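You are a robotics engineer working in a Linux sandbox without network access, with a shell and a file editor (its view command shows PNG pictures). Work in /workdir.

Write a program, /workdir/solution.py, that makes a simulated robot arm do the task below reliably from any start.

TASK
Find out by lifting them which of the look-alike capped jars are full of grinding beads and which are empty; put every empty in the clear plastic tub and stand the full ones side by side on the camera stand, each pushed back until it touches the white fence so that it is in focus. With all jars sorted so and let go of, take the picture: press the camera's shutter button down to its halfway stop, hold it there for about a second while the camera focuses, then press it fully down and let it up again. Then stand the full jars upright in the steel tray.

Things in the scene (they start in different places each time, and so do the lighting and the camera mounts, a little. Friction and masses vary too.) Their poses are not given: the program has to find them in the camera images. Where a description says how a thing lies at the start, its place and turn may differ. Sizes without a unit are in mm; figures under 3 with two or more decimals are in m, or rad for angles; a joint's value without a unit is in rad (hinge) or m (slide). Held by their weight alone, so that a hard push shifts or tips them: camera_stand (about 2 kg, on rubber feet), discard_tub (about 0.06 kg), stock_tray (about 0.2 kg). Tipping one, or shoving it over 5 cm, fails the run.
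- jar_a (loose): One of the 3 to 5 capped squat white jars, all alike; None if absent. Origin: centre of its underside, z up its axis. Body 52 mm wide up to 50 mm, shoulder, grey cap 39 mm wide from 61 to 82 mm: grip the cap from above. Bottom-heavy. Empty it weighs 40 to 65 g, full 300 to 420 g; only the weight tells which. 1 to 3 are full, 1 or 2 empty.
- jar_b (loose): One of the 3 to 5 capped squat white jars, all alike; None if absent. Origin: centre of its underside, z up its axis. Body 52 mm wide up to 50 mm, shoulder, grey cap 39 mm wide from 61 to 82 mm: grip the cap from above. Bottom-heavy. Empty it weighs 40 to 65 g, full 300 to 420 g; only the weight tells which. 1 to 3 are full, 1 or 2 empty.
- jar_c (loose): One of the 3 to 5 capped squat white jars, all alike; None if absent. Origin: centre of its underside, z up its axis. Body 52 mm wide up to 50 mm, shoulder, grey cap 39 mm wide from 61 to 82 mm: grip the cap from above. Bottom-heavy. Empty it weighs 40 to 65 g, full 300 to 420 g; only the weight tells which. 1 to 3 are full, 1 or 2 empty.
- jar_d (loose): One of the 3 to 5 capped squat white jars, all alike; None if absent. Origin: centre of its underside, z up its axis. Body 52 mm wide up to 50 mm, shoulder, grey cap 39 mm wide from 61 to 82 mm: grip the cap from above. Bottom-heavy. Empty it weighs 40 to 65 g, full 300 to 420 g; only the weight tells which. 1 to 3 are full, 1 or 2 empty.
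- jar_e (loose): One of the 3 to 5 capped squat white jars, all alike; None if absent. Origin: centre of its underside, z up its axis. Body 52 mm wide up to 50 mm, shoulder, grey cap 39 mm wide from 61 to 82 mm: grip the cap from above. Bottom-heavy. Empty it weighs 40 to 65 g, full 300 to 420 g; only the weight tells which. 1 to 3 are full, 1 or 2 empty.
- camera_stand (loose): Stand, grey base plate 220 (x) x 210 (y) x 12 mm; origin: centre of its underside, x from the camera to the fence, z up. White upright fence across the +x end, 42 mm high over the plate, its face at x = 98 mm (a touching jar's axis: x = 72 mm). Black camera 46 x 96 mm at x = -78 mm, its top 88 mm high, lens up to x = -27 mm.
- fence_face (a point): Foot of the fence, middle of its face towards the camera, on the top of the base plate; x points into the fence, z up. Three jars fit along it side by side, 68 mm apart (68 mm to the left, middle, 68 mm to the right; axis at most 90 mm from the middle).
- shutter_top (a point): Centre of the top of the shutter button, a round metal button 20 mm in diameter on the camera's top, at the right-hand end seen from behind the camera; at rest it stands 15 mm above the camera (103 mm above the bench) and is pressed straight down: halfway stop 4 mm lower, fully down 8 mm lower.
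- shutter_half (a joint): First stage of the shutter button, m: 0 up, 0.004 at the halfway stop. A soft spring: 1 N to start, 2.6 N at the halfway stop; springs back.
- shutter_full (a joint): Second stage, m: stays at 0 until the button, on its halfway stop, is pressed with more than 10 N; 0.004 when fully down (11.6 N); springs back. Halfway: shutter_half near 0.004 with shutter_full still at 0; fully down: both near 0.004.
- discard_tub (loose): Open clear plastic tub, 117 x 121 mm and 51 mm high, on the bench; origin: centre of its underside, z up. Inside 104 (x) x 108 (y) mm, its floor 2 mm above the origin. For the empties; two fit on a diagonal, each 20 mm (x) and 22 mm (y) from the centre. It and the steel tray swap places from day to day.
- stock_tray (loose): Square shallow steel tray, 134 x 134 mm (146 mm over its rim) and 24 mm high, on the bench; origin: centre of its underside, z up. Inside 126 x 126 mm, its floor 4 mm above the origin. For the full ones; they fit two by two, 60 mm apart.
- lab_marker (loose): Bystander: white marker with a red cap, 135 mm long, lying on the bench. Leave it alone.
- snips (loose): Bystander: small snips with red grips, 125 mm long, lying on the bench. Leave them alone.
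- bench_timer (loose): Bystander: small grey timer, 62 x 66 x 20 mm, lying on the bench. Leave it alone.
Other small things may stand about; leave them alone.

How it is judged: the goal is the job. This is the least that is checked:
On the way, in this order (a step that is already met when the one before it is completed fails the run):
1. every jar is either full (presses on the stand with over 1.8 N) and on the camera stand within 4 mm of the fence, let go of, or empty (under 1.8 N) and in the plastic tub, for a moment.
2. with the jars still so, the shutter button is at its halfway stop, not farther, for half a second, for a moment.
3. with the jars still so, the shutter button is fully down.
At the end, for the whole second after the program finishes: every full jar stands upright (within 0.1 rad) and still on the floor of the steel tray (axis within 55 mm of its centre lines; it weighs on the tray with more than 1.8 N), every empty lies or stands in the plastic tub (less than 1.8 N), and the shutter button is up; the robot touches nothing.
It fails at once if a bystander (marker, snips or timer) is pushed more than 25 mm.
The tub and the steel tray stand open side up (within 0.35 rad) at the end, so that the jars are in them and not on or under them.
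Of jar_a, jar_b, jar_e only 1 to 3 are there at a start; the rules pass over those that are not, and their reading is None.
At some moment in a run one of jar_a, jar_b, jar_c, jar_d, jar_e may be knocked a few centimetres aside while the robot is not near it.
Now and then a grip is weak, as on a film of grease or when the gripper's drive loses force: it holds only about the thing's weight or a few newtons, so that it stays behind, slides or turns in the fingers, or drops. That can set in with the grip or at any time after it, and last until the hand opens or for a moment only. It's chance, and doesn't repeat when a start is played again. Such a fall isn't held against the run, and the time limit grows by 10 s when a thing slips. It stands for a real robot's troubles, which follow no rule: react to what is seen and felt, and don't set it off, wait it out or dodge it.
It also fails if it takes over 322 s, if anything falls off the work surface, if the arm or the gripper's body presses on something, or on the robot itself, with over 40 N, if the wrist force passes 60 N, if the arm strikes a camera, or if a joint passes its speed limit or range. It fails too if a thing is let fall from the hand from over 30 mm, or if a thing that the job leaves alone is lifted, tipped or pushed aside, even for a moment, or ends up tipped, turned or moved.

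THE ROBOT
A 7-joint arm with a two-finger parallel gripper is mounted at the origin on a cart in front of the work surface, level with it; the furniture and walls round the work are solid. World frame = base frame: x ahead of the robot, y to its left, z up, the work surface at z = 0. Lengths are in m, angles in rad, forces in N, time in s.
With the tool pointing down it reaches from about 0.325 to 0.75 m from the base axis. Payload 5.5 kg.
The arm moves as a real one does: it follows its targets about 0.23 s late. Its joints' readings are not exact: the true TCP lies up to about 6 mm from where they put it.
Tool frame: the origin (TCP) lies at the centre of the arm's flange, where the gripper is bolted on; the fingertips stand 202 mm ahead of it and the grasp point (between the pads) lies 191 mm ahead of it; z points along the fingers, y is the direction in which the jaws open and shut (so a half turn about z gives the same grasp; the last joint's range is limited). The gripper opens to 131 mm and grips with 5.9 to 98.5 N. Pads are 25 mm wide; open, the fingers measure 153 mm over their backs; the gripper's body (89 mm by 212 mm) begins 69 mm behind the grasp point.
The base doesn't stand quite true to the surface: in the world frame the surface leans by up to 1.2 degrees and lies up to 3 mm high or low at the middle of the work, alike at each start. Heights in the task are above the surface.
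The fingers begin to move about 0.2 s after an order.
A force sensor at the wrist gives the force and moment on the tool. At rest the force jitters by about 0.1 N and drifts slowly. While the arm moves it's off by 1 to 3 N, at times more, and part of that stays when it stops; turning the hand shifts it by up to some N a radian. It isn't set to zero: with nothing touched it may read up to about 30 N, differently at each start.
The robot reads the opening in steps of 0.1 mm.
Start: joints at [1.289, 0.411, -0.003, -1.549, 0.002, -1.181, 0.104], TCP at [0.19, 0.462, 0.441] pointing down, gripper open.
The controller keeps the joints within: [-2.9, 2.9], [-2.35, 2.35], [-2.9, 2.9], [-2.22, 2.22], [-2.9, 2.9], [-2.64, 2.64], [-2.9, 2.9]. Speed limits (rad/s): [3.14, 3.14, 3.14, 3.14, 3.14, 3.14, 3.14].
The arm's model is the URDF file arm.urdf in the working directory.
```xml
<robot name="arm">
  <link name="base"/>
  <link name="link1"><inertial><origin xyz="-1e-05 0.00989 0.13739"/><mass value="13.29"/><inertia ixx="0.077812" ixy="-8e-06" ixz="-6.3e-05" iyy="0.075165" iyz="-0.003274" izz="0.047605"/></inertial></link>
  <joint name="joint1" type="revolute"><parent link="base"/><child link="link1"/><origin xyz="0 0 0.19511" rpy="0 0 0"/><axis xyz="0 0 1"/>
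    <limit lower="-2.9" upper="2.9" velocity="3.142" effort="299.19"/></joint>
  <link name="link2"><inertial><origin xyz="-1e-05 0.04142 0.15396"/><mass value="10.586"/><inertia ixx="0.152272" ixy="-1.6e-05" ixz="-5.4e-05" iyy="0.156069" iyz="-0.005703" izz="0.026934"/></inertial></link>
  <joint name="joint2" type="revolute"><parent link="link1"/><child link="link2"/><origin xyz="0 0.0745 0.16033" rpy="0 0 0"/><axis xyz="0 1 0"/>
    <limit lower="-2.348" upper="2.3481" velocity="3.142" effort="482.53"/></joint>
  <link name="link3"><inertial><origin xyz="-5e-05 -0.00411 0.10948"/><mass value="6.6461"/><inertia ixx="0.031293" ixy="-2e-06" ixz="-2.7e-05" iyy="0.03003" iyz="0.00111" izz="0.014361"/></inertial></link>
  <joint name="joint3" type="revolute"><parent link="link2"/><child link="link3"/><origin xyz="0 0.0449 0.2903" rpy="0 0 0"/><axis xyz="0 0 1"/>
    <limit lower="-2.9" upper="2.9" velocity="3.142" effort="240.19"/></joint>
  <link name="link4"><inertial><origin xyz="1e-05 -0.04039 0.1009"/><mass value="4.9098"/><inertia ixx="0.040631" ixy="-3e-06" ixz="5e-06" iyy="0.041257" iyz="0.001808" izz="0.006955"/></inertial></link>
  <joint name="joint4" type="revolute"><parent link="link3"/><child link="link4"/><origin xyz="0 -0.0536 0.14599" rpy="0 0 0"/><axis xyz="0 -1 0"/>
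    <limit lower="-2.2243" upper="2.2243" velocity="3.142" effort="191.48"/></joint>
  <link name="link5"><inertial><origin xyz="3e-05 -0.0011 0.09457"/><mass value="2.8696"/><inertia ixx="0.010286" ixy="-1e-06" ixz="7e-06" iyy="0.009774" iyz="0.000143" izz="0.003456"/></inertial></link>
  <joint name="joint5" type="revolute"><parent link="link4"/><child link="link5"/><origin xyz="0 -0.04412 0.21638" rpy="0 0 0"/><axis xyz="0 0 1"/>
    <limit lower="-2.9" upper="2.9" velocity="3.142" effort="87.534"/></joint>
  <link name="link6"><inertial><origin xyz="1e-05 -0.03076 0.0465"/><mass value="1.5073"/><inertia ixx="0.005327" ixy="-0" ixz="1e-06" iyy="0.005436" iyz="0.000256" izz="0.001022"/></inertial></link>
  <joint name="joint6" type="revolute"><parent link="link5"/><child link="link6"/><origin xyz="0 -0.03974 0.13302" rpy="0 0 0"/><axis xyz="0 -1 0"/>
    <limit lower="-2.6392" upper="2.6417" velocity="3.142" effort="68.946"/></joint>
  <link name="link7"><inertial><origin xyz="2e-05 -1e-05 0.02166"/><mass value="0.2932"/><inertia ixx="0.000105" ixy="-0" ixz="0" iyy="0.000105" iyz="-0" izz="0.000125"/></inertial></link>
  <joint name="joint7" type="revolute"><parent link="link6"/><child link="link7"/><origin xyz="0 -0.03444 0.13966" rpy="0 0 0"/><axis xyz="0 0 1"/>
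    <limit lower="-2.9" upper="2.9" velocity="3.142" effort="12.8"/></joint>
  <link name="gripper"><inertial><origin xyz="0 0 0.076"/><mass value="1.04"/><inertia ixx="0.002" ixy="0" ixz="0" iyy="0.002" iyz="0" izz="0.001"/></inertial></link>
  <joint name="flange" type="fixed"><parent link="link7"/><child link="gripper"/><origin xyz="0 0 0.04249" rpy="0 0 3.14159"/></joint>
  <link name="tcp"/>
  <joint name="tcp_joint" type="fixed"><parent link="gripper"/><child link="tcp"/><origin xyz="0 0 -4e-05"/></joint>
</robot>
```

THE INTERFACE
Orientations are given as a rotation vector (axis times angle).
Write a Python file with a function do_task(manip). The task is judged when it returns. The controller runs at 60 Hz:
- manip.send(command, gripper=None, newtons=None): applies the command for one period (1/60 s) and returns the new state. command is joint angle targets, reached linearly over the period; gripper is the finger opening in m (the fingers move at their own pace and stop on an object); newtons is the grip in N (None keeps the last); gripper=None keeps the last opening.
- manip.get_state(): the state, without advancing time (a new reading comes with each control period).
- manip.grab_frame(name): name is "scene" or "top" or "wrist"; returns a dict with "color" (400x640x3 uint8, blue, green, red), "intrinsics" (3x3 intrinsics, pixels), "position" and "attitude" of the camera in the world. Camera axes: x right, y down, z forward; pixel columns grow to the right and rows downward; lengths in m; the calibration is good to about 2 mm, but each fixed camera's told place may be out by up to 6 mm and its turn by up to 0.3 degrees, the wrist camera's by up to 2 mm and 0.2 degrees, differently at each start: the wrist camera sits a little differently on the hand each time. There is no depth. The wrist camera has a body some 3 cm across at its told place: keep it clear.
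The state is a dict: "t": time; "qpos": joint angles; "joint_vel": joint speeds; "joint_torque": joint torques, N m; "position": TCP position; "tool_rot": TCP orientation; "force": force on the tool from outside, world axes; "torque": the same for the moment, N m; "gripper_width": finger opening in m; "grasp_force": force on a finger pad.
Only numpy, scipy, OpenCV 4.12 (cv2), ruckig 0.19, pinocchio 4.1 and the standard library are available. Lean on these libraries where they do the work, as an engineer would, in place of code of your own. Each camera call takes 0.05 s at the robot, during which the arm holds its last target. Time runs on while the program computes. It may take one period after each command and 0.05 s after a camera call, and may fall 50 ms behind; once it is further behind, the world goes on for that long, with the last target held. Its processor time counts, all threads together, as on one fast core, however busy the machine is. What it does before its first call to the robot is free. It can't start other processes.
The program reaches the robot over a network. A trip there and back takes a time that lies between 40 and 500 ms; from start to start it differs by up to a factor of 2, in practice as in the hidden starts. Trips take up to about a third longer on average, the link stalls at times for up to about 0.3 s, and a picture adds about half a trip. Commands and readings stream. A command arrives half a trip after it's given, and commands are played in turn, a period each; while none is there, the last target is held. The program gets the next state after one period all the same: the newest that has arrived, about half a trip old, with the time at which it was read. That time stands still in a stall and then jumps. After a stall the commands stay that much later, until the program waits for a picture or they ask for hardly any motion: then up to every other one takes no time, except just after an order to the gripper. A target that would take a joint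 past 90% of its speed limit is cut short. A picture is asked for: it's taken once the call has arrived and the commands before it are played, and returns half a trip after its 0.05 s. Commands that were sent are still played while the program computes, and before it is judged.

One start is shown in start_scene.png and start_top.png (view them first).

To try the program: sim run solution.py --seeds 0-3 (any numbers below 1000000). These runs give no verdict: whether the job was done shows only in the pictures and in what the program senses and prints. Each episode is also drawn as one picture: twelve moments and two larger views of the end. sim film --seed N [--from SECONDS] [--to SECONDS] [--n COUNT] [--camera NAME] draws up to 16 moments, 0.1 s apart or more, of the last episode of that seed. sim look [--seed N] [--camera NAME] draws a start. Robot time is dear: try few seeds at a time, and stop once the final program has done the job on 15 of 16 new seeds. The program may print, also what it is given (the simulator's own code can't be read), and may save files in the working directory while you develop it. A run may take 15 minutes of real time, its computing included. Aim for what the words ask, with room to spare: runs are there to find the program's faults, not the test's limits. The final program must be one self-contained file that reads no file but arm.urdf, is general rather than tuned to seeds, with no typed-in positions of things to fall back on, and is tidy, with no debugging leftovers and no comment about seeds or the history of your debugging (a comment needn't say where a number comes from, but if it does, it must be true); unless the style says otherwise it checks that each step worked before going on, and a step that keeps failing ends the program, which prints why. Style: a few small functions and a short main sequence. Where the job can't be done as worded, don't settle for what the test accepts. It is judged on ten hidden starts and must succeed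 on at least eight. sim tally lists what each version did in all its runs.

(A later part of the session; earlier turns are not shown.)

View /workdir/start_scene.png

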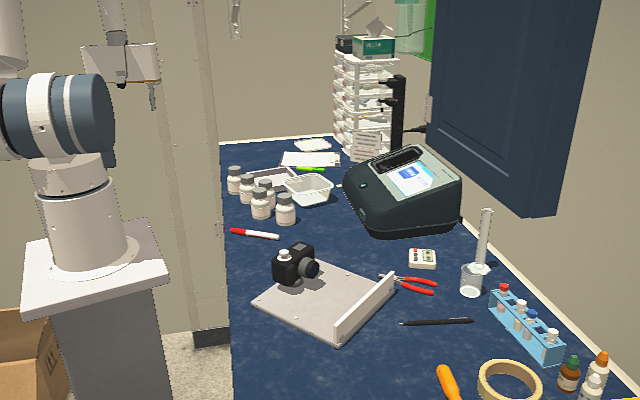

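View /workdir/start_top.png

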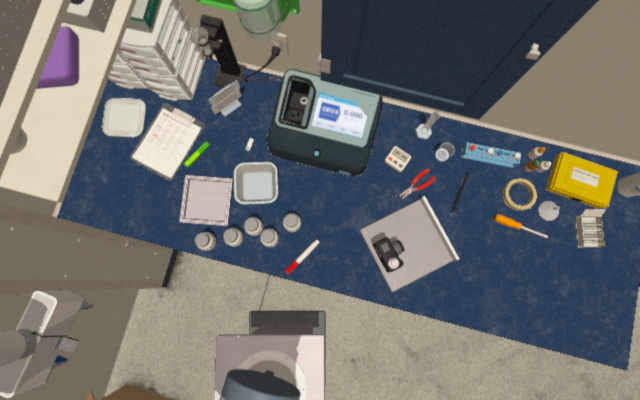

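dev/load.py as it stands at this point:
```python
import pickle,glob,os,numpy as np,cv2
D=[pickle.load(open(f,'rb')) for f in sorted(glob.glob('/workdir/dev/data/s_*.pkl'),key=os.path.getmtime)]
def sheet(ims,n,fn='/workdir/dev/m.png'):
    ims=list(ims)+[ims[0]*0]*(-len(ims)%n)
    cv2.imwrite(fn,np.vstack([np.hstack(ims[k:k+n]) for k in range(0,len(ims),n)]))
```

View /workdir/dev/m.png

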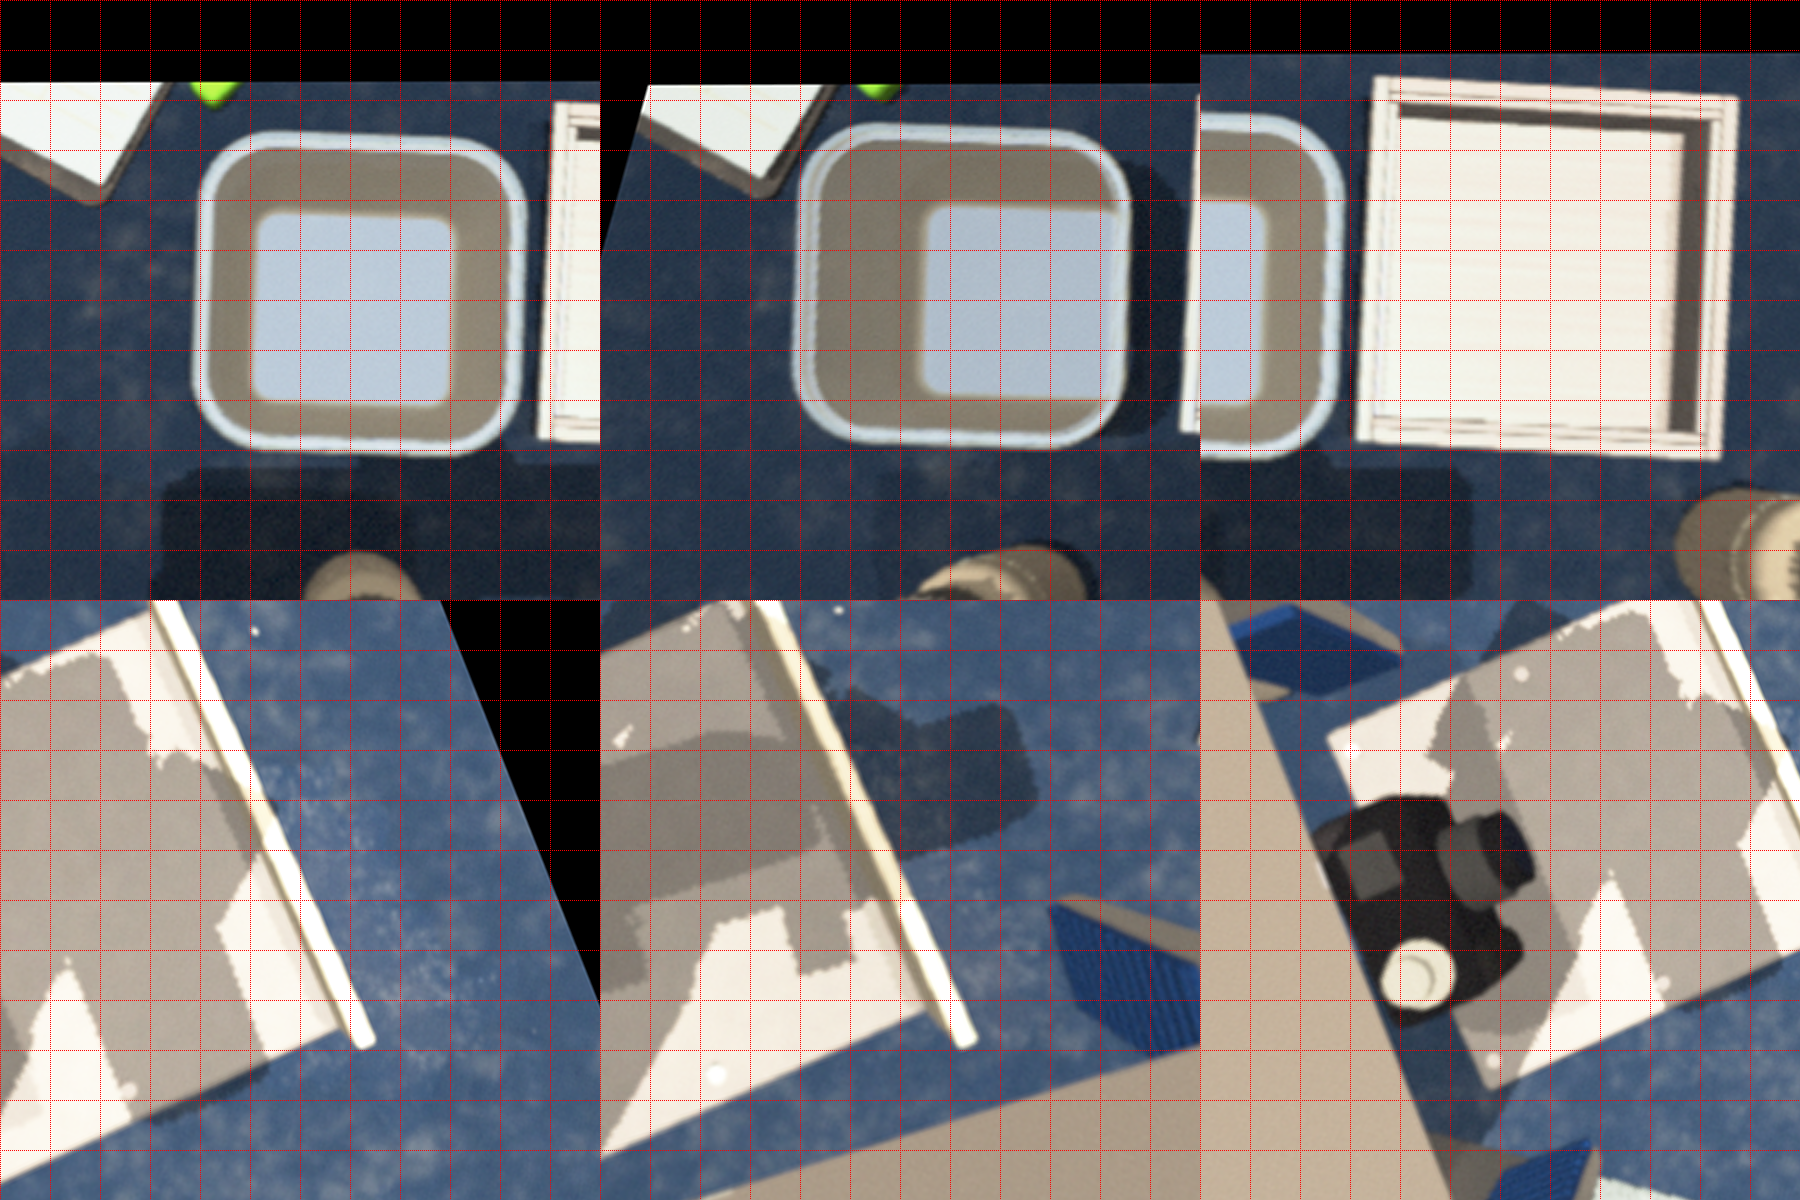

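```bash
cd /workdir/dev; cat > vis.py <<'E'
import itertools
import cv2, numpy as np
from scipy import ndimage
from scipy.spatial.transform import Rotation
BODY_R, CAP_R, JAR_H = 0.026, 0.0195, 0.082

class View:
    def __init__(self, frame, wrist=True):
        self.frame=frame
        self.eye = np.asarray(frame["position"])
        self.matrix = frame["intrinsics"] @ Rotation.from_rotvec(frame["attitude"]).as_matrix().T
        blue, _, red = cv2.split(cv2.GaussianBlur(frame["color"].astype(np.float32), (0, 0), 0.7))
        self.light = np.log(red + 15)
        self.pale = np.clip((0.22 - (blue - red) / (blue + red + 1)) / 0.1, 0, 1) * np.clip((red - 40) / 15, 0, 1)
        self.rows = 276 if wrist else 400
    def project(self, p):
        h = (p - self.eye) @ self.matrix.T
        return h[..., :2] / h[..., 2:]
    def sample(self, image, uv):
        return ndimage.map_coordinates(image[:self.rows], [uv[..., 1], uv[..., 0]], order=1, cval=np.nan)
    def step(self, image, points, normals, px=1.2):
        uv = self.project(points)
        d = self.project(points + 0.001 * normals) - uv
        d *= px / np.linalg.norm(d, axis=-1, keepdims=True)
        return np.nan_to_num(self.sample(image, uv - d) - self.sample(image, uv + d))

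def soft(c): return c / (np.abs(c) + 0.35)

def rim(hx, hy, r, z, n=96):
    out=[]
    pts, nor = [], []
    for k, (a, b) in enumerate([(hx, hy), (hy, hx)] * 2):
        R = Rotation.from_euler('z', k * np.pi / 2)
        t = np.linspace(r - b, b - r, 18)[1:-1]
        ang = np.linspace(0, np.pi / 2, 8) if r else np.zeros(0)
        n = np.r_[np.tile([1., 0, 0], (len(t), 1)), np.c_[np.cos(ang), np.sin(ang), 0 * ang]]
        p = np.r_[np.c_[0 * t + a, t, 0 * t + z], [a - r, b - r, z] + r * n[len(t):]]
        pts.append(R.apply(p)); nor.append(R.apply(n))
    return np.vstack(pts), np.vstack(nor)

def turn(v, yaw):
    c, s = np.cos(yaw)[..., None], np.sin(yaw)[..., None]
    return np.stack([c * v[:, 0] - s * v[:, 1], s * v[:, 0] + c * v[:, 1], 0 * c + v[:, 2]], -1)

def outline_score(views, model, poses):
    p = turn(model[0], poses[:, 3]) + poses[:, None, :3]; n = turn(model[1], poses[:, 3])
    return np.mean([soft(v.step(v.light, p, n)).mean(1) for v in views], 0)

def grid(*axes):
    return np.stack(np.meshgrid(*axes, indexing='ij'), -1).reshape(-1, len(axes))

def climb(score, pose, step, levels=4):
    moves = grid(*[[0, -s, s] if s else [0] for s in step])
    for _ in range(levels):
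        for _ in range(12):
            s = score(pose + moves); best = s.argmax()
            pose = pose + moves[best]
            if best == 0: break
        moves = moves / 2
    return pose, s[best]

def jar_score(views, poses, parts=False):
    ang = np.linspace(0, 2 * np.pi, 32, endpoint=False)
    n = np.c_[np.cos(ang), np.sin(ang), 0 * ang]
    total = []
    for v in views:
        foot = poses[:, None, :3]
        eye = v.eye - foot
        facing = (eye * n).sum(-1, keepdims=True)
        up = np.array([0, 0, 1.])
        top = CAP_R * n + JAR_H * up
        cap = CAP_R * n + np.where(facing > CAP_R, 0.061, JAR_H) * up
        body = BODY_R * n + np.where(facing > BODY_R, 0.002, 0.05) * up
        at_cap = body + (eye - body) * (0.075 - body[..., 2:]) / (eye - body)[..., 2:]
        seen = np.linalg.norm(at_cap[..., :2], axis=-1) > CAP_R + 0.001
        a = np.abs(soft(v.step(v.light, foot + cap, n))).mean(1)
        b = (np.abs(soft(v.step(v.light, foot + body, n))) * seen).sum(1) / seen.sum(1)
        total.append((a+b)/2)
    return np.mean(total, 0)
def draw(v,pts,im,col=(0,0,255),k=1):
    for u in v.project(pts): cv2.circle(im,tuple(np.round(((u+.5)*k-.5)*16).astype(int)),16,col,-1,cv2.LINE_AA,4)
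E
cat > t1.py <<'E'
from load import *
from vis import *
import time
np.set_printoptions(precision=4,suppress=True,linewidth=150)
TUB=rim(.063,.065,.03,.051); TRAY=rim(.073,.073,0,.024)
p,n=rim(.110,.105,0,.012); p[n[:,0]>.5]+=[-.002,0,.042]; STAND=(p,n)
CELL=.003
xs,ys=np.arange(.15,.9,CELL),np.arange(-.75,.75,CELL)
def coarse(top,model,yaws,dark=None):
    z=np.median(model[0][:,2])
    P=grid(xs,ys,[z]).reshape(len(xs),len(ys),3)
    pale=np.nan_to_num(top.sample(top.pale,top.project(P))).astype('f4')
    best=(-9,)
    for yaw in yaws:
        k=np.zeros((121,121),'f4')
        for off,w in ((-.006,1),(-.015,.5),(.006,-1)):
            q=np.round(turn(model[0]+off*model[1],np.array(yaw))[:,:2]/CELL).astype(int)+60
            np.add.at(k,tuple(q.T),w/len(q))
        if dark is not None:
            q=np.round(turn(dark,np.array(yaw))[:,:2]/CELL).astype(int)+60
            np.add.at(k,tuple(q.T),-.5/len(q))
        s=cv2.filter2D(pale,-1,k)*(np.hypot(P[...,0],P[...,1])<.75)
        i=np.unravel_index(s.argmax(),s.shape)
        if s[i]>best[0]: best=(s[i],np.r_[P[i][:2],0,yaw])
    return best
ims=[]
for d in D:
    top=View(d['top'],False); W=[View(f) for f in d['wrist']]; t=time.time()
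    im=[w.frame['color'].copy() for w in W]
    for name,model,yaws,dark,vs in (('tub',TUB,np.arange(-.8,.8,.06),None,[0,1]),('tray',TRAY,np.arange(-.8,.8,.06),None,[0,1]),('stand',STAND,np.arange(-3.14,3.14,.06),grid([-.09,-.078,-.066],np.linspace(-.015,.04,6),[0]),[2,3])):
        s,p=coarse(top,model,yaws,dark)
        views=[W[i] for i in vs]
        f=lambda P:outline_score(views,model,P)
        G=p+grid(np.arange(-.015,.016,.002),np.arange(-.015,.016,.002),[0],[-.03,0,.03])
        q,sc=climb(f,G[f(G).argmax()],[.002,.002,.002,.02])
        print(name,'%.2f'%s,p,q,'%.2f'%sc,*[(climb(lambda P:outline_score([v],model,P),q,[.002,.002,.002,.02])[0]-q)*1000 for v in views])
        for i in vs: draw(W[i],turn(model[0],np.array(q[3]))+q[:3],im[i])
    print(time.time()-t); ims+=[i[:285,80:560] for i in im]
sheet(ims[:20],4)
E
python3 t1.py
```

```text
tub 1.20 [ 0.558 -0.003  0.    -0.02 ] [ 0.5513  0.0003  0.0003 -0.1075] 0.57 [-1.75  4.75  5.25 -2.5 ] [ 1.25 -1.75  5.5  -2.5 ]
tray 1.24 [ 0.57  0.21  0.   -0.08] [ 0.5663  0.2083  0.0025 -0.075 ] 0.65 [-2.    1.25  2.75  0.  ] [ 1.   -3.25  3.75  0.  ]
stand 0.77 [ 0.45  -0.339  0.    -1.34 ] [ 0.4463 -0.3242 -0.0037 -1.34  ] 0.59 [-0.25  1.5   0.5   2.5 ] [ 0.5 -1.5  0.   0. ]
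1.334989309310913
tub 1.29 [ 0.558  0.204  0.    -0.08 ] [ 0.5615  0.2083  0.0018 -0.115 ] 0.57 [-1.75  1.5   4.25  0.  ] [ 0.75 -5.5   7.   -2.5 ]
tray 1.35 [ 0.561 -0.045  0.    -0.08 ] [ 0.5663 -0.042  -0.0008 -0.0575] 0.63 [-1.75  2.    1.25  2.5 ] [ 1.25 -0.5   3.5  -2.5 ]
stand 0.75 [ 0.471 -0.3    0.    -1.28 ] [ 0.4805 -0.3042 -0.005  -1.2825] 0.56 [-1.   -0.25  0.75 -2.5 ] [ 1.   1.   1.5 -2.5]
1.3749938011169434
tub 1.23 [ 0.558 -0.078  0.    -0.08 ] [ 0.5595 -0.068  -0.0005 -0.0825] 0.53 [-1.25  5.    3.5   2.5 ] [ 1.   0.5  7.  -2.5]
tray 1.30 [0.552 0.198 0.    0.04 ] [0.5548 0.2065 0.0037 0.    ] 0.63 [-1.5  1.   1.5  2.5] [ 0.75 -4.25  5.25  2.5 ]
stand 0.75 [ 0.447 -0.408  0.     1.96 ] [ 0.4498 -0.397  -0.0027  1.95  ] 0.32 [0.   0.   0.25 0.  ] [0.25 0.   0.   2.5 ]
1.339557409286499
tub 1.34 [ 0.588  0.048  0.    -0.08 ] [ 0.594   0.0528 -0.0018 -0.1125] 0.53 [-1.75  3.    4.25  0.  ] [  0.75  -2.     5.25 -22.5 ]
tray 1.37 [ 0.567  0.207  0.    -0.02 ] [ 0.573   0.2105  0.001  -0.03  ] 0.63 [-1.5  1.   1.5  2.5] [ 0.25 -4.    5.    0.  ]
stand 0.75 [ 0.441 -0.258  0.     0.46 ] [ 0.4563 -0.2585 -0.01    0.4675] 0.27 [0.25 0.75 1.25 0.  ] [  3.25   1.     6.   -12.5 ]
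1.3458611965179443
tub 1.19 [ 0.573  0.201  0.    -0.02 ] [ 0.5735  0.205   0.0027 -0.035 ] 0.56 [-2.    1.75  4.5   0.  ] [ 0.75 -5.    6.25  0.  ]
tray 1.25 [ 0.582  0.045  0.    -0.08 ] [ 0.584   0.051   0.0015 -0.0525] 0.64 [-2.    2.5   2.75  0.  ] [ 1.  -1.5  4.   0. ]
stand 0.73 [ 0.432 -0.288  0.    -2.72 ] [ 0.4385 -0.2997  0.0175 -2.71  ] 0.35 [-3.5  -0.5   3.25  0.  ] [ 1.75 -0.25  2.25  2.5 ]
1.3810601234436035
tub 0.98 [ 0.567  0.21   0.    -0.02 ] [0.562  0.2128 0.0045 0.005 ] 0.58 [-1.75  1.5   3.75  2.5 ] [ 0.5 -5.5  6.5  0. ]
tray 1.12 [0.561 0.213 0.    0.04 ] [ 0.568   0.2125 -0.0158  0.0025] 0.35 [-1.75 -0.5   0.75 -2.5 ] [ 1.5   0.   -1.25  2.5 ]
stand 0.71 [ 0.453 -0.288  0.     0.22 ] [ 0.461  -0.287  -0.0065  0.2275] 0.31 [-0.75  0.5  -1.75 10.  ] [  1.25   0.     1.75 -12.5 ]
1.314706563949585
tub 1.30 [0.603 0.048 0.    0.1  ] [ 0.6008  0.0513 -0.0003  0.075 ] 0.48 [ -1.75   4.     5.75 -10.  ] [ 0.5  -2.    7.25 12.5 ]
tray 1.31 [ 0.558  0.207  0.    -0.02 ] [ 0.5595  0.211   0.003  -0.045 ] 0.65 [-1.5   1.25  2.    0.  ] [ 0.5  -3.5   4.25  0.  ]
stand 0.76 [ 0.441 -0.324  0.    -2.84 ] [ 0.4363 -0.319  -0.0013 -2.8725] 0.25 [ 0.    1.   -2.25  5.  ] [ 0.25 -2.5   4.    5.  ]
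1.299961805343628
tub 1.27 [0.573 0.225 0.    0.1  ] [0.5695 0.2243 0.0033 0.095 ] 0.52 [-2.    1.25  3.25  2.5 ] [ 0.25 -5.    5.75  5.  ]
tray 1.27 [ 0.588  0.048  0.    -0.08 ] [ 0.584   0.0493  0.0005 -0.09  ] 0.59 [-1.75  1.5   1.75  0.  ] [ 0.75 -1.    3.    0.  ]
stand 0.74 [ 0.438 -0.297  0.    -1.16 ] [ 0.4385 -0.3035 -0.0048 -1.145 ] 0.51 [-1.25  0.25  1.25  2.5 ] [ 1.  -0.5  0.5  0. ]
1.3432114124298096
tub 0.93 [ 0.465 -0.231  0.     0.46 ] [ 0.472  -0.2185 -0.0005  0.4125] 0.16 [-1.75 -6.25 -5.5  -5.  ] [ 0.5   2.25  5.   -7.5 ]
tray 0.93 [ 0.462 -0.246  0.     0.4  ] [ 0.4653 -0.2407  0.0018  0.4125] 0.16 [-4.25 30.25 13.    0.  ] [-0.25  0.25  0.5   0.  ]
stand 0.60 [ 0.453 -0.312  0.    -2.72 ] [ 0.4453 -0.3082  0.0208 -2.725 ] 0.38 [-1.   0.  -1.5  2.5] [ 1.   0.5  4.  -5. ]
1.3848397731781006
tub 1.25 [ 0.537  0.198  0.    -0.08 ] [ 0.5475  0.2003  0.0018 -0.0925] 0.60 [-2.    1.75  4.5   2.5 ] [ 0.5 -5.   6.   0. ]
tray 1.30 [0.588 0.012 0.    0.04 ] [ 0.594   0.0145 -0.001   0.    ] 0.58 [-2.    4.75  5.5   0.  ] [ 1.25 -1.    5.75  0.  ]
stand 0.87 [ 0.402 -0.303  0.    -1.34 ] [ 0.4135 -0.3002 -0.0035 -1.36  ] 0.49 [-0.5   1.   -0.75  7.5 ] [ 1.5  -2.75 -3.75 20.  ]
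1.1573023796081543
```

```bash
cd /workdir/dev; python3 - <<'E'
import re
s=open('vis.py').read()
a=s.index("        self.light = np.log"); b=s.index("        self.rows")
s=s[:a]+'''        self.light = red / (cv2.GaussianBlur(red, (0, 0), 8) + 20)
        bluish = (blue - red) / (blue + red + 20)
        bench = bluish > 0.6 * np.percentile(bluish, 90)
        self.bright = np.clip((red / np.median(red[bench]) - 1.5) / 0.6, 0, 1)
        self.pale = np.clip((0.7 - bluish / np.median(bluish[bench])) / 0.3, 0, 1)
'''+s[b:]
open('vis.py','w').write(s)
s=open('t1.py').read()
s=s.replace('top.pale','top.bright').replace("np.arange(-3.14,3.14,.06),grid([-.09,-.078,-.066],np.linspace(-.015,.04,6),[0])","np.arange(-.8,.8,.06),None")
s=s.replace("        views=[W","""        if name=='stand':
            yw=p[3]+np.arange(-2,2)*np.pi/2
            dk=top.sample(top.bright,top.project(p[:3]+turn(grid([-.09,-.078,-.066],np.linspace(-.015,.04,6),[0.08]),yw))).mean(1); p[3]=yw[dk.argmin()]; print(dk)
        views=[W""")
open('t1.py','w').write(s)
E
python3 t1.py
cat > t2.py <<'E'
from load import *
from vis import *
import time
np.set_printoptions(precision=4,suppress=True,linewidth=150)
ims=[]
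for d in D:
  for v in [View(d['wrist'][1]),View(d['top'],False)]:
    t=time.time()
    xs,ys=np.arange(.33,.68,.002),np.arange(-.3,.35,.002)
    G=grid(xs,ys,[0]); S=jar_score([v],G).reshape(len(xs),-1)
    pk=np.flatnonzero((S==ndimage.maximum_filter(S,21)).ravel()); pk=pk[np.argsort(-S.ravel()[pk])][:8]
    print(S.ravel()[pk],time.time()-t)
    im=v.frame['color'].copy()
    for i in pk:
        u=v.project(G[i]+[0,0,.082]).astype(int); cv2.circle(im,tuple(u),2,(0,0,255),-1); cv2.putText(im,'%d'%(100*S.ravel()[i]),tuple(u),0,.45,(0,255,255))
    ims.append(im[:285,80:560] if v.rows<400 else im[100:385,80:560])
sheet(ims,4)
E
python3 t2.py
```

View /workdir/dev/m.png

```text
tub 1.33 [ 0.558 -0.003  0.    -0.08 ] [ 0.5513  0.     -0.0008 -0.11  ] 0.53 [-1.75  4.    4.75 -5.  ] [ 1.5  -1.5   4.25 -2.5 ]
tray 1.35 [ 0.57  0.21  0.   -0.08] [ 0.5665  0.2085  0.0013 -0.075 ] 0.60 [-2.    0.75  1.75  0.  ] [ 1.   -2.25  2.75  0.  ]
[1.     0.3086 1.     1.    ]
stand 1.24 [ 0.447  -0.315   0.     -1.3508] [ 0.4463 -0.3242 -0.0047 -1.3408] 0.53 [-0.25  1.25 -0.25  2.5 ] [ 0.25 -1.75 -0.5   0.  ]
0.7271404266357422
tub 1.43 [ 0.558  0.204  0.    -0.08 ] [ 0.5618  0.2083  0.0013 -0.115 ] 0.53 [-1.75  1.5   2.5   0.  ] [ 1.   -4.    5.25  2.5 ]
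tray 1.42 [ 0.561 -0.045  0.    -0.08 ] [ 0.5665 -0.0422 -0.0015 -0.0575] 0.58 [-1.75  1.25  0.5   0.  ] [ 1.25 -0.5   2.5  -2.5 ]
[1.     0.5633 1.     0.7661]
stand 1.24 [ 0.477  -0.318   0.     -1.2908] [ 0.4805 -0.3042 -0.0063 -1.2833] 0.51 [-1.   -0.25  0.75 -2.5 ] [1.   0.5  0.75 0.  ]
0.7623240947723389
tub 1.34 [ 0.558 -0.078  0.    -0.08 ] [ 0.56   -0.0682 -0.0008 -0.0775] 0.46 [-1.5   3.75  2.25 -7.5 ] [ 1.    0.25  5.   -7.5 ]
tray 1.40 [0.552 0.198 0.    0.04 ] [0.555  0.2065 0.003  0.    ] 0.57 [-1.5  1.   0.5  0. ] [ 1.   -2.5   3.25  2.5 ]
[1.     0.831  1.     0.6998]
stand 1.28 [ 0.432  -0.366   0.      1.9108] [ 0.4325 -0.355  -0.0057  1.9433] 0.41 [-0.5   0.75 -2.75  2.5 ] [ 1.   -0.25  3.    2.5 ]
0.8229374885559082
tub 1.46 [ 0.588  0.048  0.    -0.14 ] [ 0.5945  0.0523 -0.003  -0.1125] 0.50 [-1.75  2.75  4.25 -5.  ] [  0.75  -1.25   4.5  -12.5 ]
tray 1.48 [ 0.567  0.207  0.    -0.02 ] [ 0.573   0.2105  0.0005 -0.0275] 0.60 [-1.25  0.75  0.25 -2.5 ] [ 0.75 -2.5   3.   -2.5 ]
[1.     0.4775 1.     0.668 ]
stand 1.25 [ 0.453  -0.279   0.     -1.1108] [ 0.4563 -0.2655 -0.007  -1.1058] 0.50 [ 0.    0.25  0.   -2.5 ] [ 0.25 -0.25  0.25  2.5 ]
0.7738981246948242
tub 1.44 [ 0.573  0.201  0.    -0.02 ] [ 0.5738  0.2053  0.0018 -0.035 ] 0.52 [-1.75  1.25  3.    0.  ] [ 0.75 -4.    5.5   0.  ]
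tray 1.39 [ 0.582  0.045  0.    -0.02 ] [ 0.5843  0.0508  0.0008 -0.0525] 0.59 [-2.    1.5   1.25  0.  ] [ 1.25 -1.    2.25  0.  ]
[1.     0.5088 1.     0.6718]
stand 1.25 [ 0.447  -0.309   0.     -1.1108] [ 0.444  -0.2905 -0.004  -1.1408] 0.53 [ 0.25  0.5   0.   -2.5 ] [ 0.25 -1.   -1.25  2.5 ]
0.7089364528656006
tub 1.43 [ 0.561  0.21   0.    -0.02 ] [0.5625 0.2128 0.0035 0.005 ] 0.54 [-2.25  1.5   3.    2.5 ] [ 0.25 -4.25  5.5   5.  ]
tray 1.39 [0.603 0.039 0.    0.04 ] [ 0.6023  0.0433 -0.0008  0.0175] 0.49 [-1.25  2.    3.    0.  ] [ 1.   -0.5   3.75  5.  ]
[1.     0.4906 1.     0.878 ]
stand 1.18 [ 0.459  -0.312   0.     -1.3508] [ 0.4588 -0.2945 -0.0035 -1.3333] 0.50 [-0.25  0.75  0.25  0.  ] [ 0.5  -1.   -0.25  0.  ]
0.7924938201904297
tub 1.40 [0.603 0.048 0.    0.1  ] [ 0.6013  0.051  -0.0015  0.075 ] 0.46 [-1.5   2.75  4.5  -5.  ] [ 0.75 -1.5   6.25 10.  ]
tray 1.38 [ 0.558  0.207  0.    -0.02 ] [ 0.5595  0.2113  0.002  -0.045 ] 0.60 [-1.25  0.75  1.    0.  ] [ 0.75 -2.5   3.    0.  ]
[1.     0.632  1.     0.6878]
stand 1.28 [ 0.441  -0.324   0.     -1.2908] [ 0.4383 -0.307  -0.0035 -1.3033] 0.52 [ 0.25  0.5  -0.25  0.  ] [-0.25 -1.5  -2.    7.5 ]
0.7966001033782959
tub 1.41 [0.576 0.225 0.    0.1  ] [0.5695 0.2243 0.0025 0.095 ] 0.49 [-1.75  1.25  2.5   0.  ] [ 0.5  -4.25  5.25  5.  ]
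tray 1.35 [ 0.588  0.048  0.    -0.08 ] [ 0.584   0.0493  0.     -0.09  ] 0.55 [-1.75  1.    1.    0.  ] [ 1.   -0.75  2.25  0.  ]
[1.     0.6105 1.     0.6675]
stand 1.22 [ 0.447  -0.318   0.     -1.1108] [ 0.4383 -0.3037 -0.0057 -1.1458] 0.47 [-1.    0.25  0.    5.  ] [ 1.   -0.25  0.5   0.  ]
0.8295576572418213
tub 1.20 [0.543 0.213 0.    0.1  ] [0.5425 0.214  0.0015 0.0825] 0.52 [-1.75  1.5   2.75  0.  ] [ 0.5 -5.   6.5  0. ]
tray 1.32 [ 0.588  0.054  0.    -0.02 ] [ 0.5885  0.058  -0.0015 -0.0175] 0.58 [-1.75  1.25  1.    0.  ] [ 1.   -1.    2.75  0.  ]
[1.     0.5759 1.     0.6669]
stand 1.21 [ 0.456  -0.315   0.     -1.1708] [ 0.452  -0.2982 -0.0045 -1.1558] 0.51 [ 1.25  0.5  -0.75  2.5 ] [-1.   -0.75 -0.5   0.  ]
0.7738907337188721
tub 1.37 [ 0.54   0.198  0.    -0.08 ] [ 0.5475  0.2003  0.001  -0.0925] 0.57 [-1.75  1.5   3.    0.  ] [ 0.75 -3.75  4.75  2.5 ]
tray 1.37 [0.588 0.012 0.    0.04 ] [ 0.5945  0.0143 -0.0023  0.    ] 0.54 [-1.75  3.5   4.5  -2.5 ] [ 1.5  -0.75  4.75  0.  ]
[1.     0.2963 1.     1.    ]
stand 1.24 [ 0.402  -0.294   0.     -1.3508] [ 0.4133 -0.3002 -0.0043 -1.3583] 0.44 [-0.25  1.25 -0.75  7.5 ] [ 1.   -2.5  -2.75  7.5 ]
0.7976329326629639
[0.6051 0.5956 0.5567 0.5028 0.324  0.3197 0.3185 0.3075] 1.1435282230377197
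[0.5984 0.5774 0.5702 0.547  0.5154 0.4693 0.3875 0.3773] 0.8455240726470947
[0.5862 0.5814 0.5298 0.3312 0.3034 0.2974 0.2928 0.2893] 0.8503596782684326
[0.6163 0.6026 0.5827 0.467  0.4089 0.3902 0.3859 0.3609] 0.8312962055206299
[0.5842 0.5541 0.5467 0.495  0.3268 0.322  0.282  0.2785] 0.8529081344604492
[0.5879 0.5769 0.5692 0.5688 0.477  0.4048 0.3805 0.371 ] 0.8368566036224365
[0.5782 0.5538 0.5426 0.532  0.3971 0.3362 0.2913 0.2775] 0.8918943405151367
[0.6085 0.5982 0.5971 0.5841 0.5662 0.509  0.4553 0.3891] 0.802048921585083
[0.5802 0.5679 0.5469 0.534  0.3692 0.3351 0.3126 0.2918] 0.8694610595703125
[0.5941 0.5888 0.5815 0.5683 0.4701 0.4408 0.3948 0.3863] 0.891615629196167
[0.5649 0.5424 0.5094 0.3552 0.3336 0.3257 0.2909 0.2677] 0.8243637084960938
[0.5433 0.5338 0.5183 0.4613 0.389  0.3518 0.3439 0.3339] 0.9028873443603516
[0.6035 0.5662 0.5564 0.5323 0.3353 0.3298 0.2984 0.2933] 0.8382437229156494
[0.6157 0.6024 0.5941 0.5896 0.4806 0.4365 0.3905 0.3573] 0.8415501117706299
[0.5315 0.5137 0.5081 0.4649 0.2511 0.2481 0.243  0.2371] 0.8548076152801514
[0.5958 0.5776 0.5567 0.4686 0.4392 0.4176 0.3883 0.3603] 0.8349335193634033
[0.6193 0.6063 0.5729 0.5545 0.4766 0.3396 0.3055 0.2896] 0.8946640491485596
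[0.573  0.5636 0.5582 0.5504 0.4521 0.4372 0.3758 0.3642] 0.8193264007568359
[0.5894 0.5808 0.5415 0.5011 0.484  0.3062 0.293  0.2909] 0.8810079097747803
[0.598  0.5832 0.5824 0.5817 0.5668 0.5105 0.4713 0.4015] 0.8663961887359619
```

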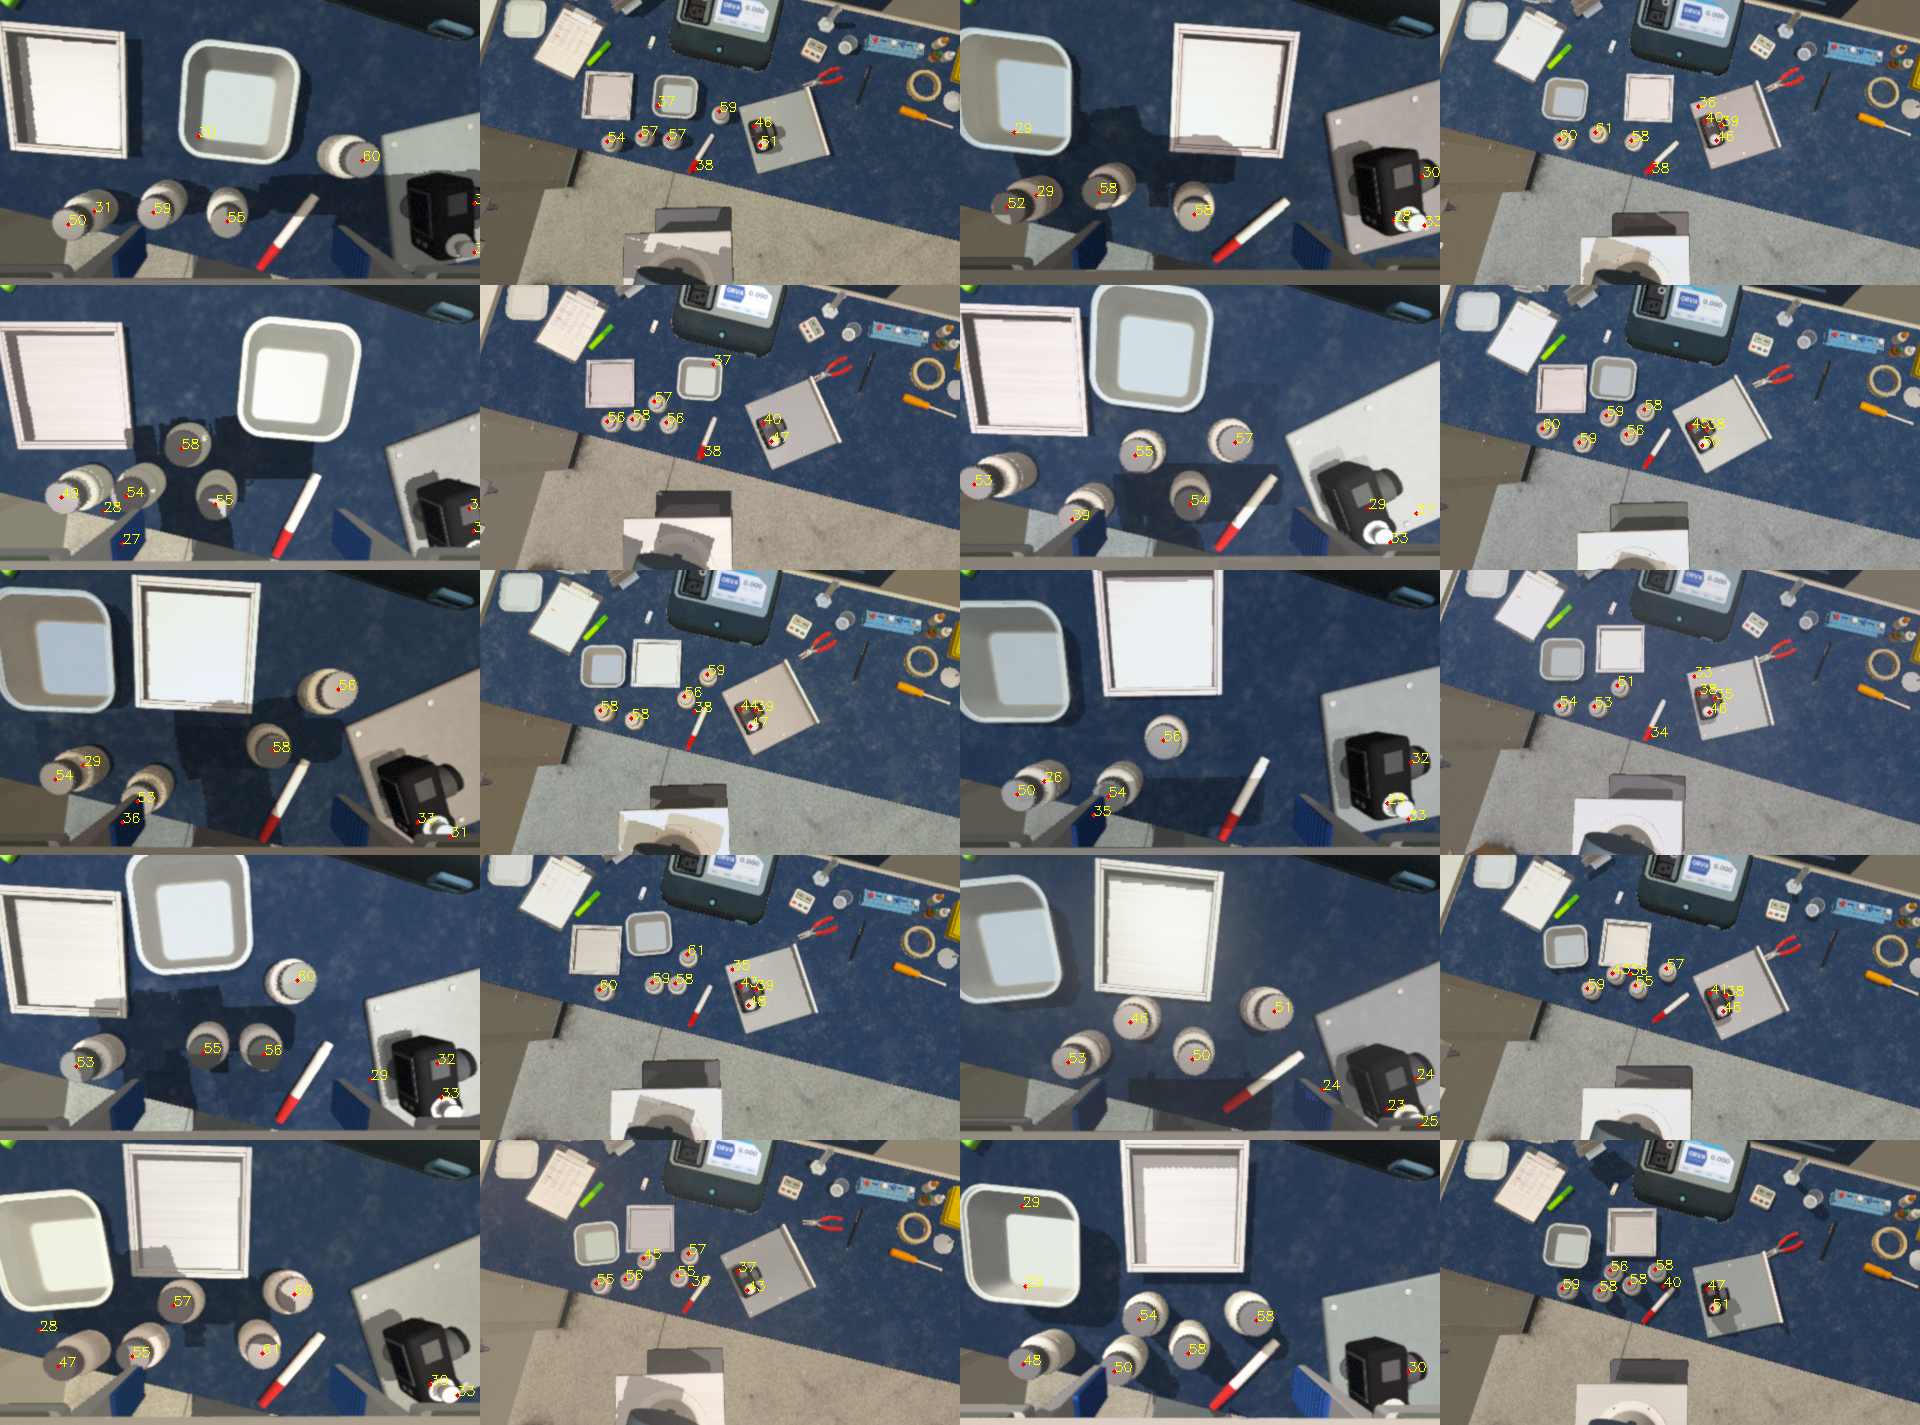

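```bash
cd /workdir; cat > dev/p3b.py <<'E'
import pickle
def do_task(m):
    np.set_printoptions(precision=4,suppress=True,linewidth=150)
    a=Arm(m); F=[]
    def look(p,**k):
        a.move(p); a.wait(.7); f=m.grab_frame('wrist'); F.append(f); return View(f)
    def force(): a.wait(.4); return np.mean([l[8:11] for l in a.log[-20:]],0)
    def feel(d,dist,v,th):
        d=np.array(d,float); f0=force(); t0=a.state['t']
        for i in range(int(dist/v*60)):
            a.pose[:3]+=d*v/60; a.q=a.ik(a.pose); a.step()
            if -(np.mean([l[8:11] for l in a.log[-3:]],0)-f0)@d>th: break
        print('feel',t0,a.state['t'],a.pose,a.log[-1][5:8]); a.wait(1); print(force()-f0)
    p,n=rim(.110,.105,0,.012); p[n[:,0]>.5]+=[-.002,0,.042]; STAND=(p,n)
    try:
        v=look((.43,-.3,.22,-1.1)); f=lambda P:outline_score([v],STAND,P)
        G=grid(np.arange(.43,.49,.002),np.arange(-.37,-.31,.002),[-.004],np.arange(-1.2,-1,.03)); st,s=climb(f,G[f(G).argmax()],[.002,.002,.002,.02]); print('stand',st,s)
        S=lambda x,y,z:np.r_[st[:3]+turn(np.array([[x,y,z]]),np.array(st[3]))[0],st[3]]
        for xy,slot in (((.52,-.079),-.068),((.458,.055),0),((.422,.205),.068)):
            a.move((*xy,.2,-.6)); a.step(gripper=.06)
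            v=look((*xy,.11,-.6)); f=lambda P:jar_score([v],P)
            G=grid(xy[0]+np.arange(-.02,.02,.001),xy[1]+np.arange(-.02,.02,.001),[0]); j,s=climb(f,G[f(G).argmax()],[.001,.001,.002]); print('jar',j,s)
            a.move((*j[:2],.11,-.6)); a.move((*j[:2],j[2]+.066,-.6),.1); a.wait(.6); f0=force(); a.wait(.8,gripper=0,newtons=40); print('closed',force()-f0,a.state['gripper_width'],a.state['grasp_force']); F.append(m.grab_frame('wrist'))
            a.move((*j[:2],j[2]+.09,-.6),.05); a.wait(.6); print('w',force()-f0)
            a.move((*j[:2],.2,-.6)); look(S(.064,slot,.2)); a.move(S(.064,slot,.012+.066+.006),.15); a.wait(.5)
            feel([0,0,-1],.012,.004,5)
            a.move(a.pose+[0,0,.002,0]); a.wait(.5)
            feel([np.cos(st[3]),np.sin(st[3]),0],.013,.004,4)
            print('rel',turn((a.pose[:3]-st[:3])[None],np.array(-st[3])))
            a.move(a.pose-[0,0,.001,0]);a.wait(1,gripper=.06); look(S(.064,slot,.2))
        v=look(S(-.05,0,.2)); a.wait(1,gripper=0)
        look(S(-.078,-.031,.125)); a.move(S(-.078,-.031,.110)); a.wait(.5)
        feel([0,0,-1],.022,.0015,15); a.move(a.pose+[0,0,.015,0],.003); a.move(a.pose+[0,0,.05,0])
    finally:
        pickle.dump((F,np.array(a.log)),open('dev/p3.pkl','wb'))
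E
cat dev/arm.py dev/vis.py dev/p3b.py > dev/p3.py; sim run dev/p3.py --seeds 0
```

```text
seed 0: ran (110.98 s, 0.07 s of it while the program computed)
  peaks (forces smoothed over 0.04 s; joint_speed as a share of its limit): {'wrist_N': 34.04, 'joint_speed': 0.31}
  printed:
    stand [ 0.462  -0.3365 -0.0037 -1.12  ] 0.52972895
    jar [ 0.5164 -0.0716 -0.005 ] 0.5838525557801837
    closed [ 0.0768 -0.1135 -0.1762] 0.0384 39.970987000269815
    w [ 0.3539  0.1168 -0.7906]
    feel 17.9917 20.8 [ 0.4287 -0.4237  0.069  -1.12  ] [ 0.4287 -0.424   0.0711]
    [-0.8583  3.9973 18.2091]
    feel 23.4083 26.6667 [ 0.4343 -0.4354  0.071  -1.12  ] [ 0.4318 -0.4316  0.0709]
    [-3.8967  9.4289  7.7243]
    rel [[ 0.077  -0.068   0.0748]]
    jar [ 0.4514  0.0638 -0.0043] 0.5846879680951436
    closed [-0.0434 -0.2296  0.216 ] 0.0384 39.98793661594391
    w [-0.0568  0.1639 -4.049 ]
    feel 46.4 49.3667 [ 0.4899 -0.3941  0.0684 -1.12  ] [ 0.4898 -0.3944  0.0704]
    [-2.2893  4.9096 18.6341]
    feel 51.9833 54.7333 [ 0.4947 -0.404   0.0704 -1.12  ] [ 0.4925 -0.4009  0.0702]
    [-2.8858  7.4485  5.0943]
    rel [[0.075  0.     0.0741]]
    jar [ 0.4151  0.2104 -0.005 ] 0.5718219166710263
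    closed [-0.1879 -0.2996  0.3636] 0.0384 39.98587489128113
    w [-0.0485 -0.2385 -3.3348]
    feel 75.2583 78.2583 [ 0.5511 -0.3645  0.0682 -1.12  ] [ 0.5509 -0.3648  0.0696]
    [-0.0785 -0.117   0.7153]
    feel 80.875 83.125 [ 0.555  -0.3726  0.0702 -1.12  ] [ 0.5541 -0.37    0.0699]
    [-3.8398  7.862   2.618 ]
    rel [[0.073 0.068 0.074]]
    feel 93.575 102.4083 [ 0.4001 -0.2798  0.093  -1.12  ] [ 0.4001 -0.28    0.0943]
    [-1.3322  5.565  19.4538]
seed 0 drawn, picture: /workdir/pics/film_13_0.png
1 run
```

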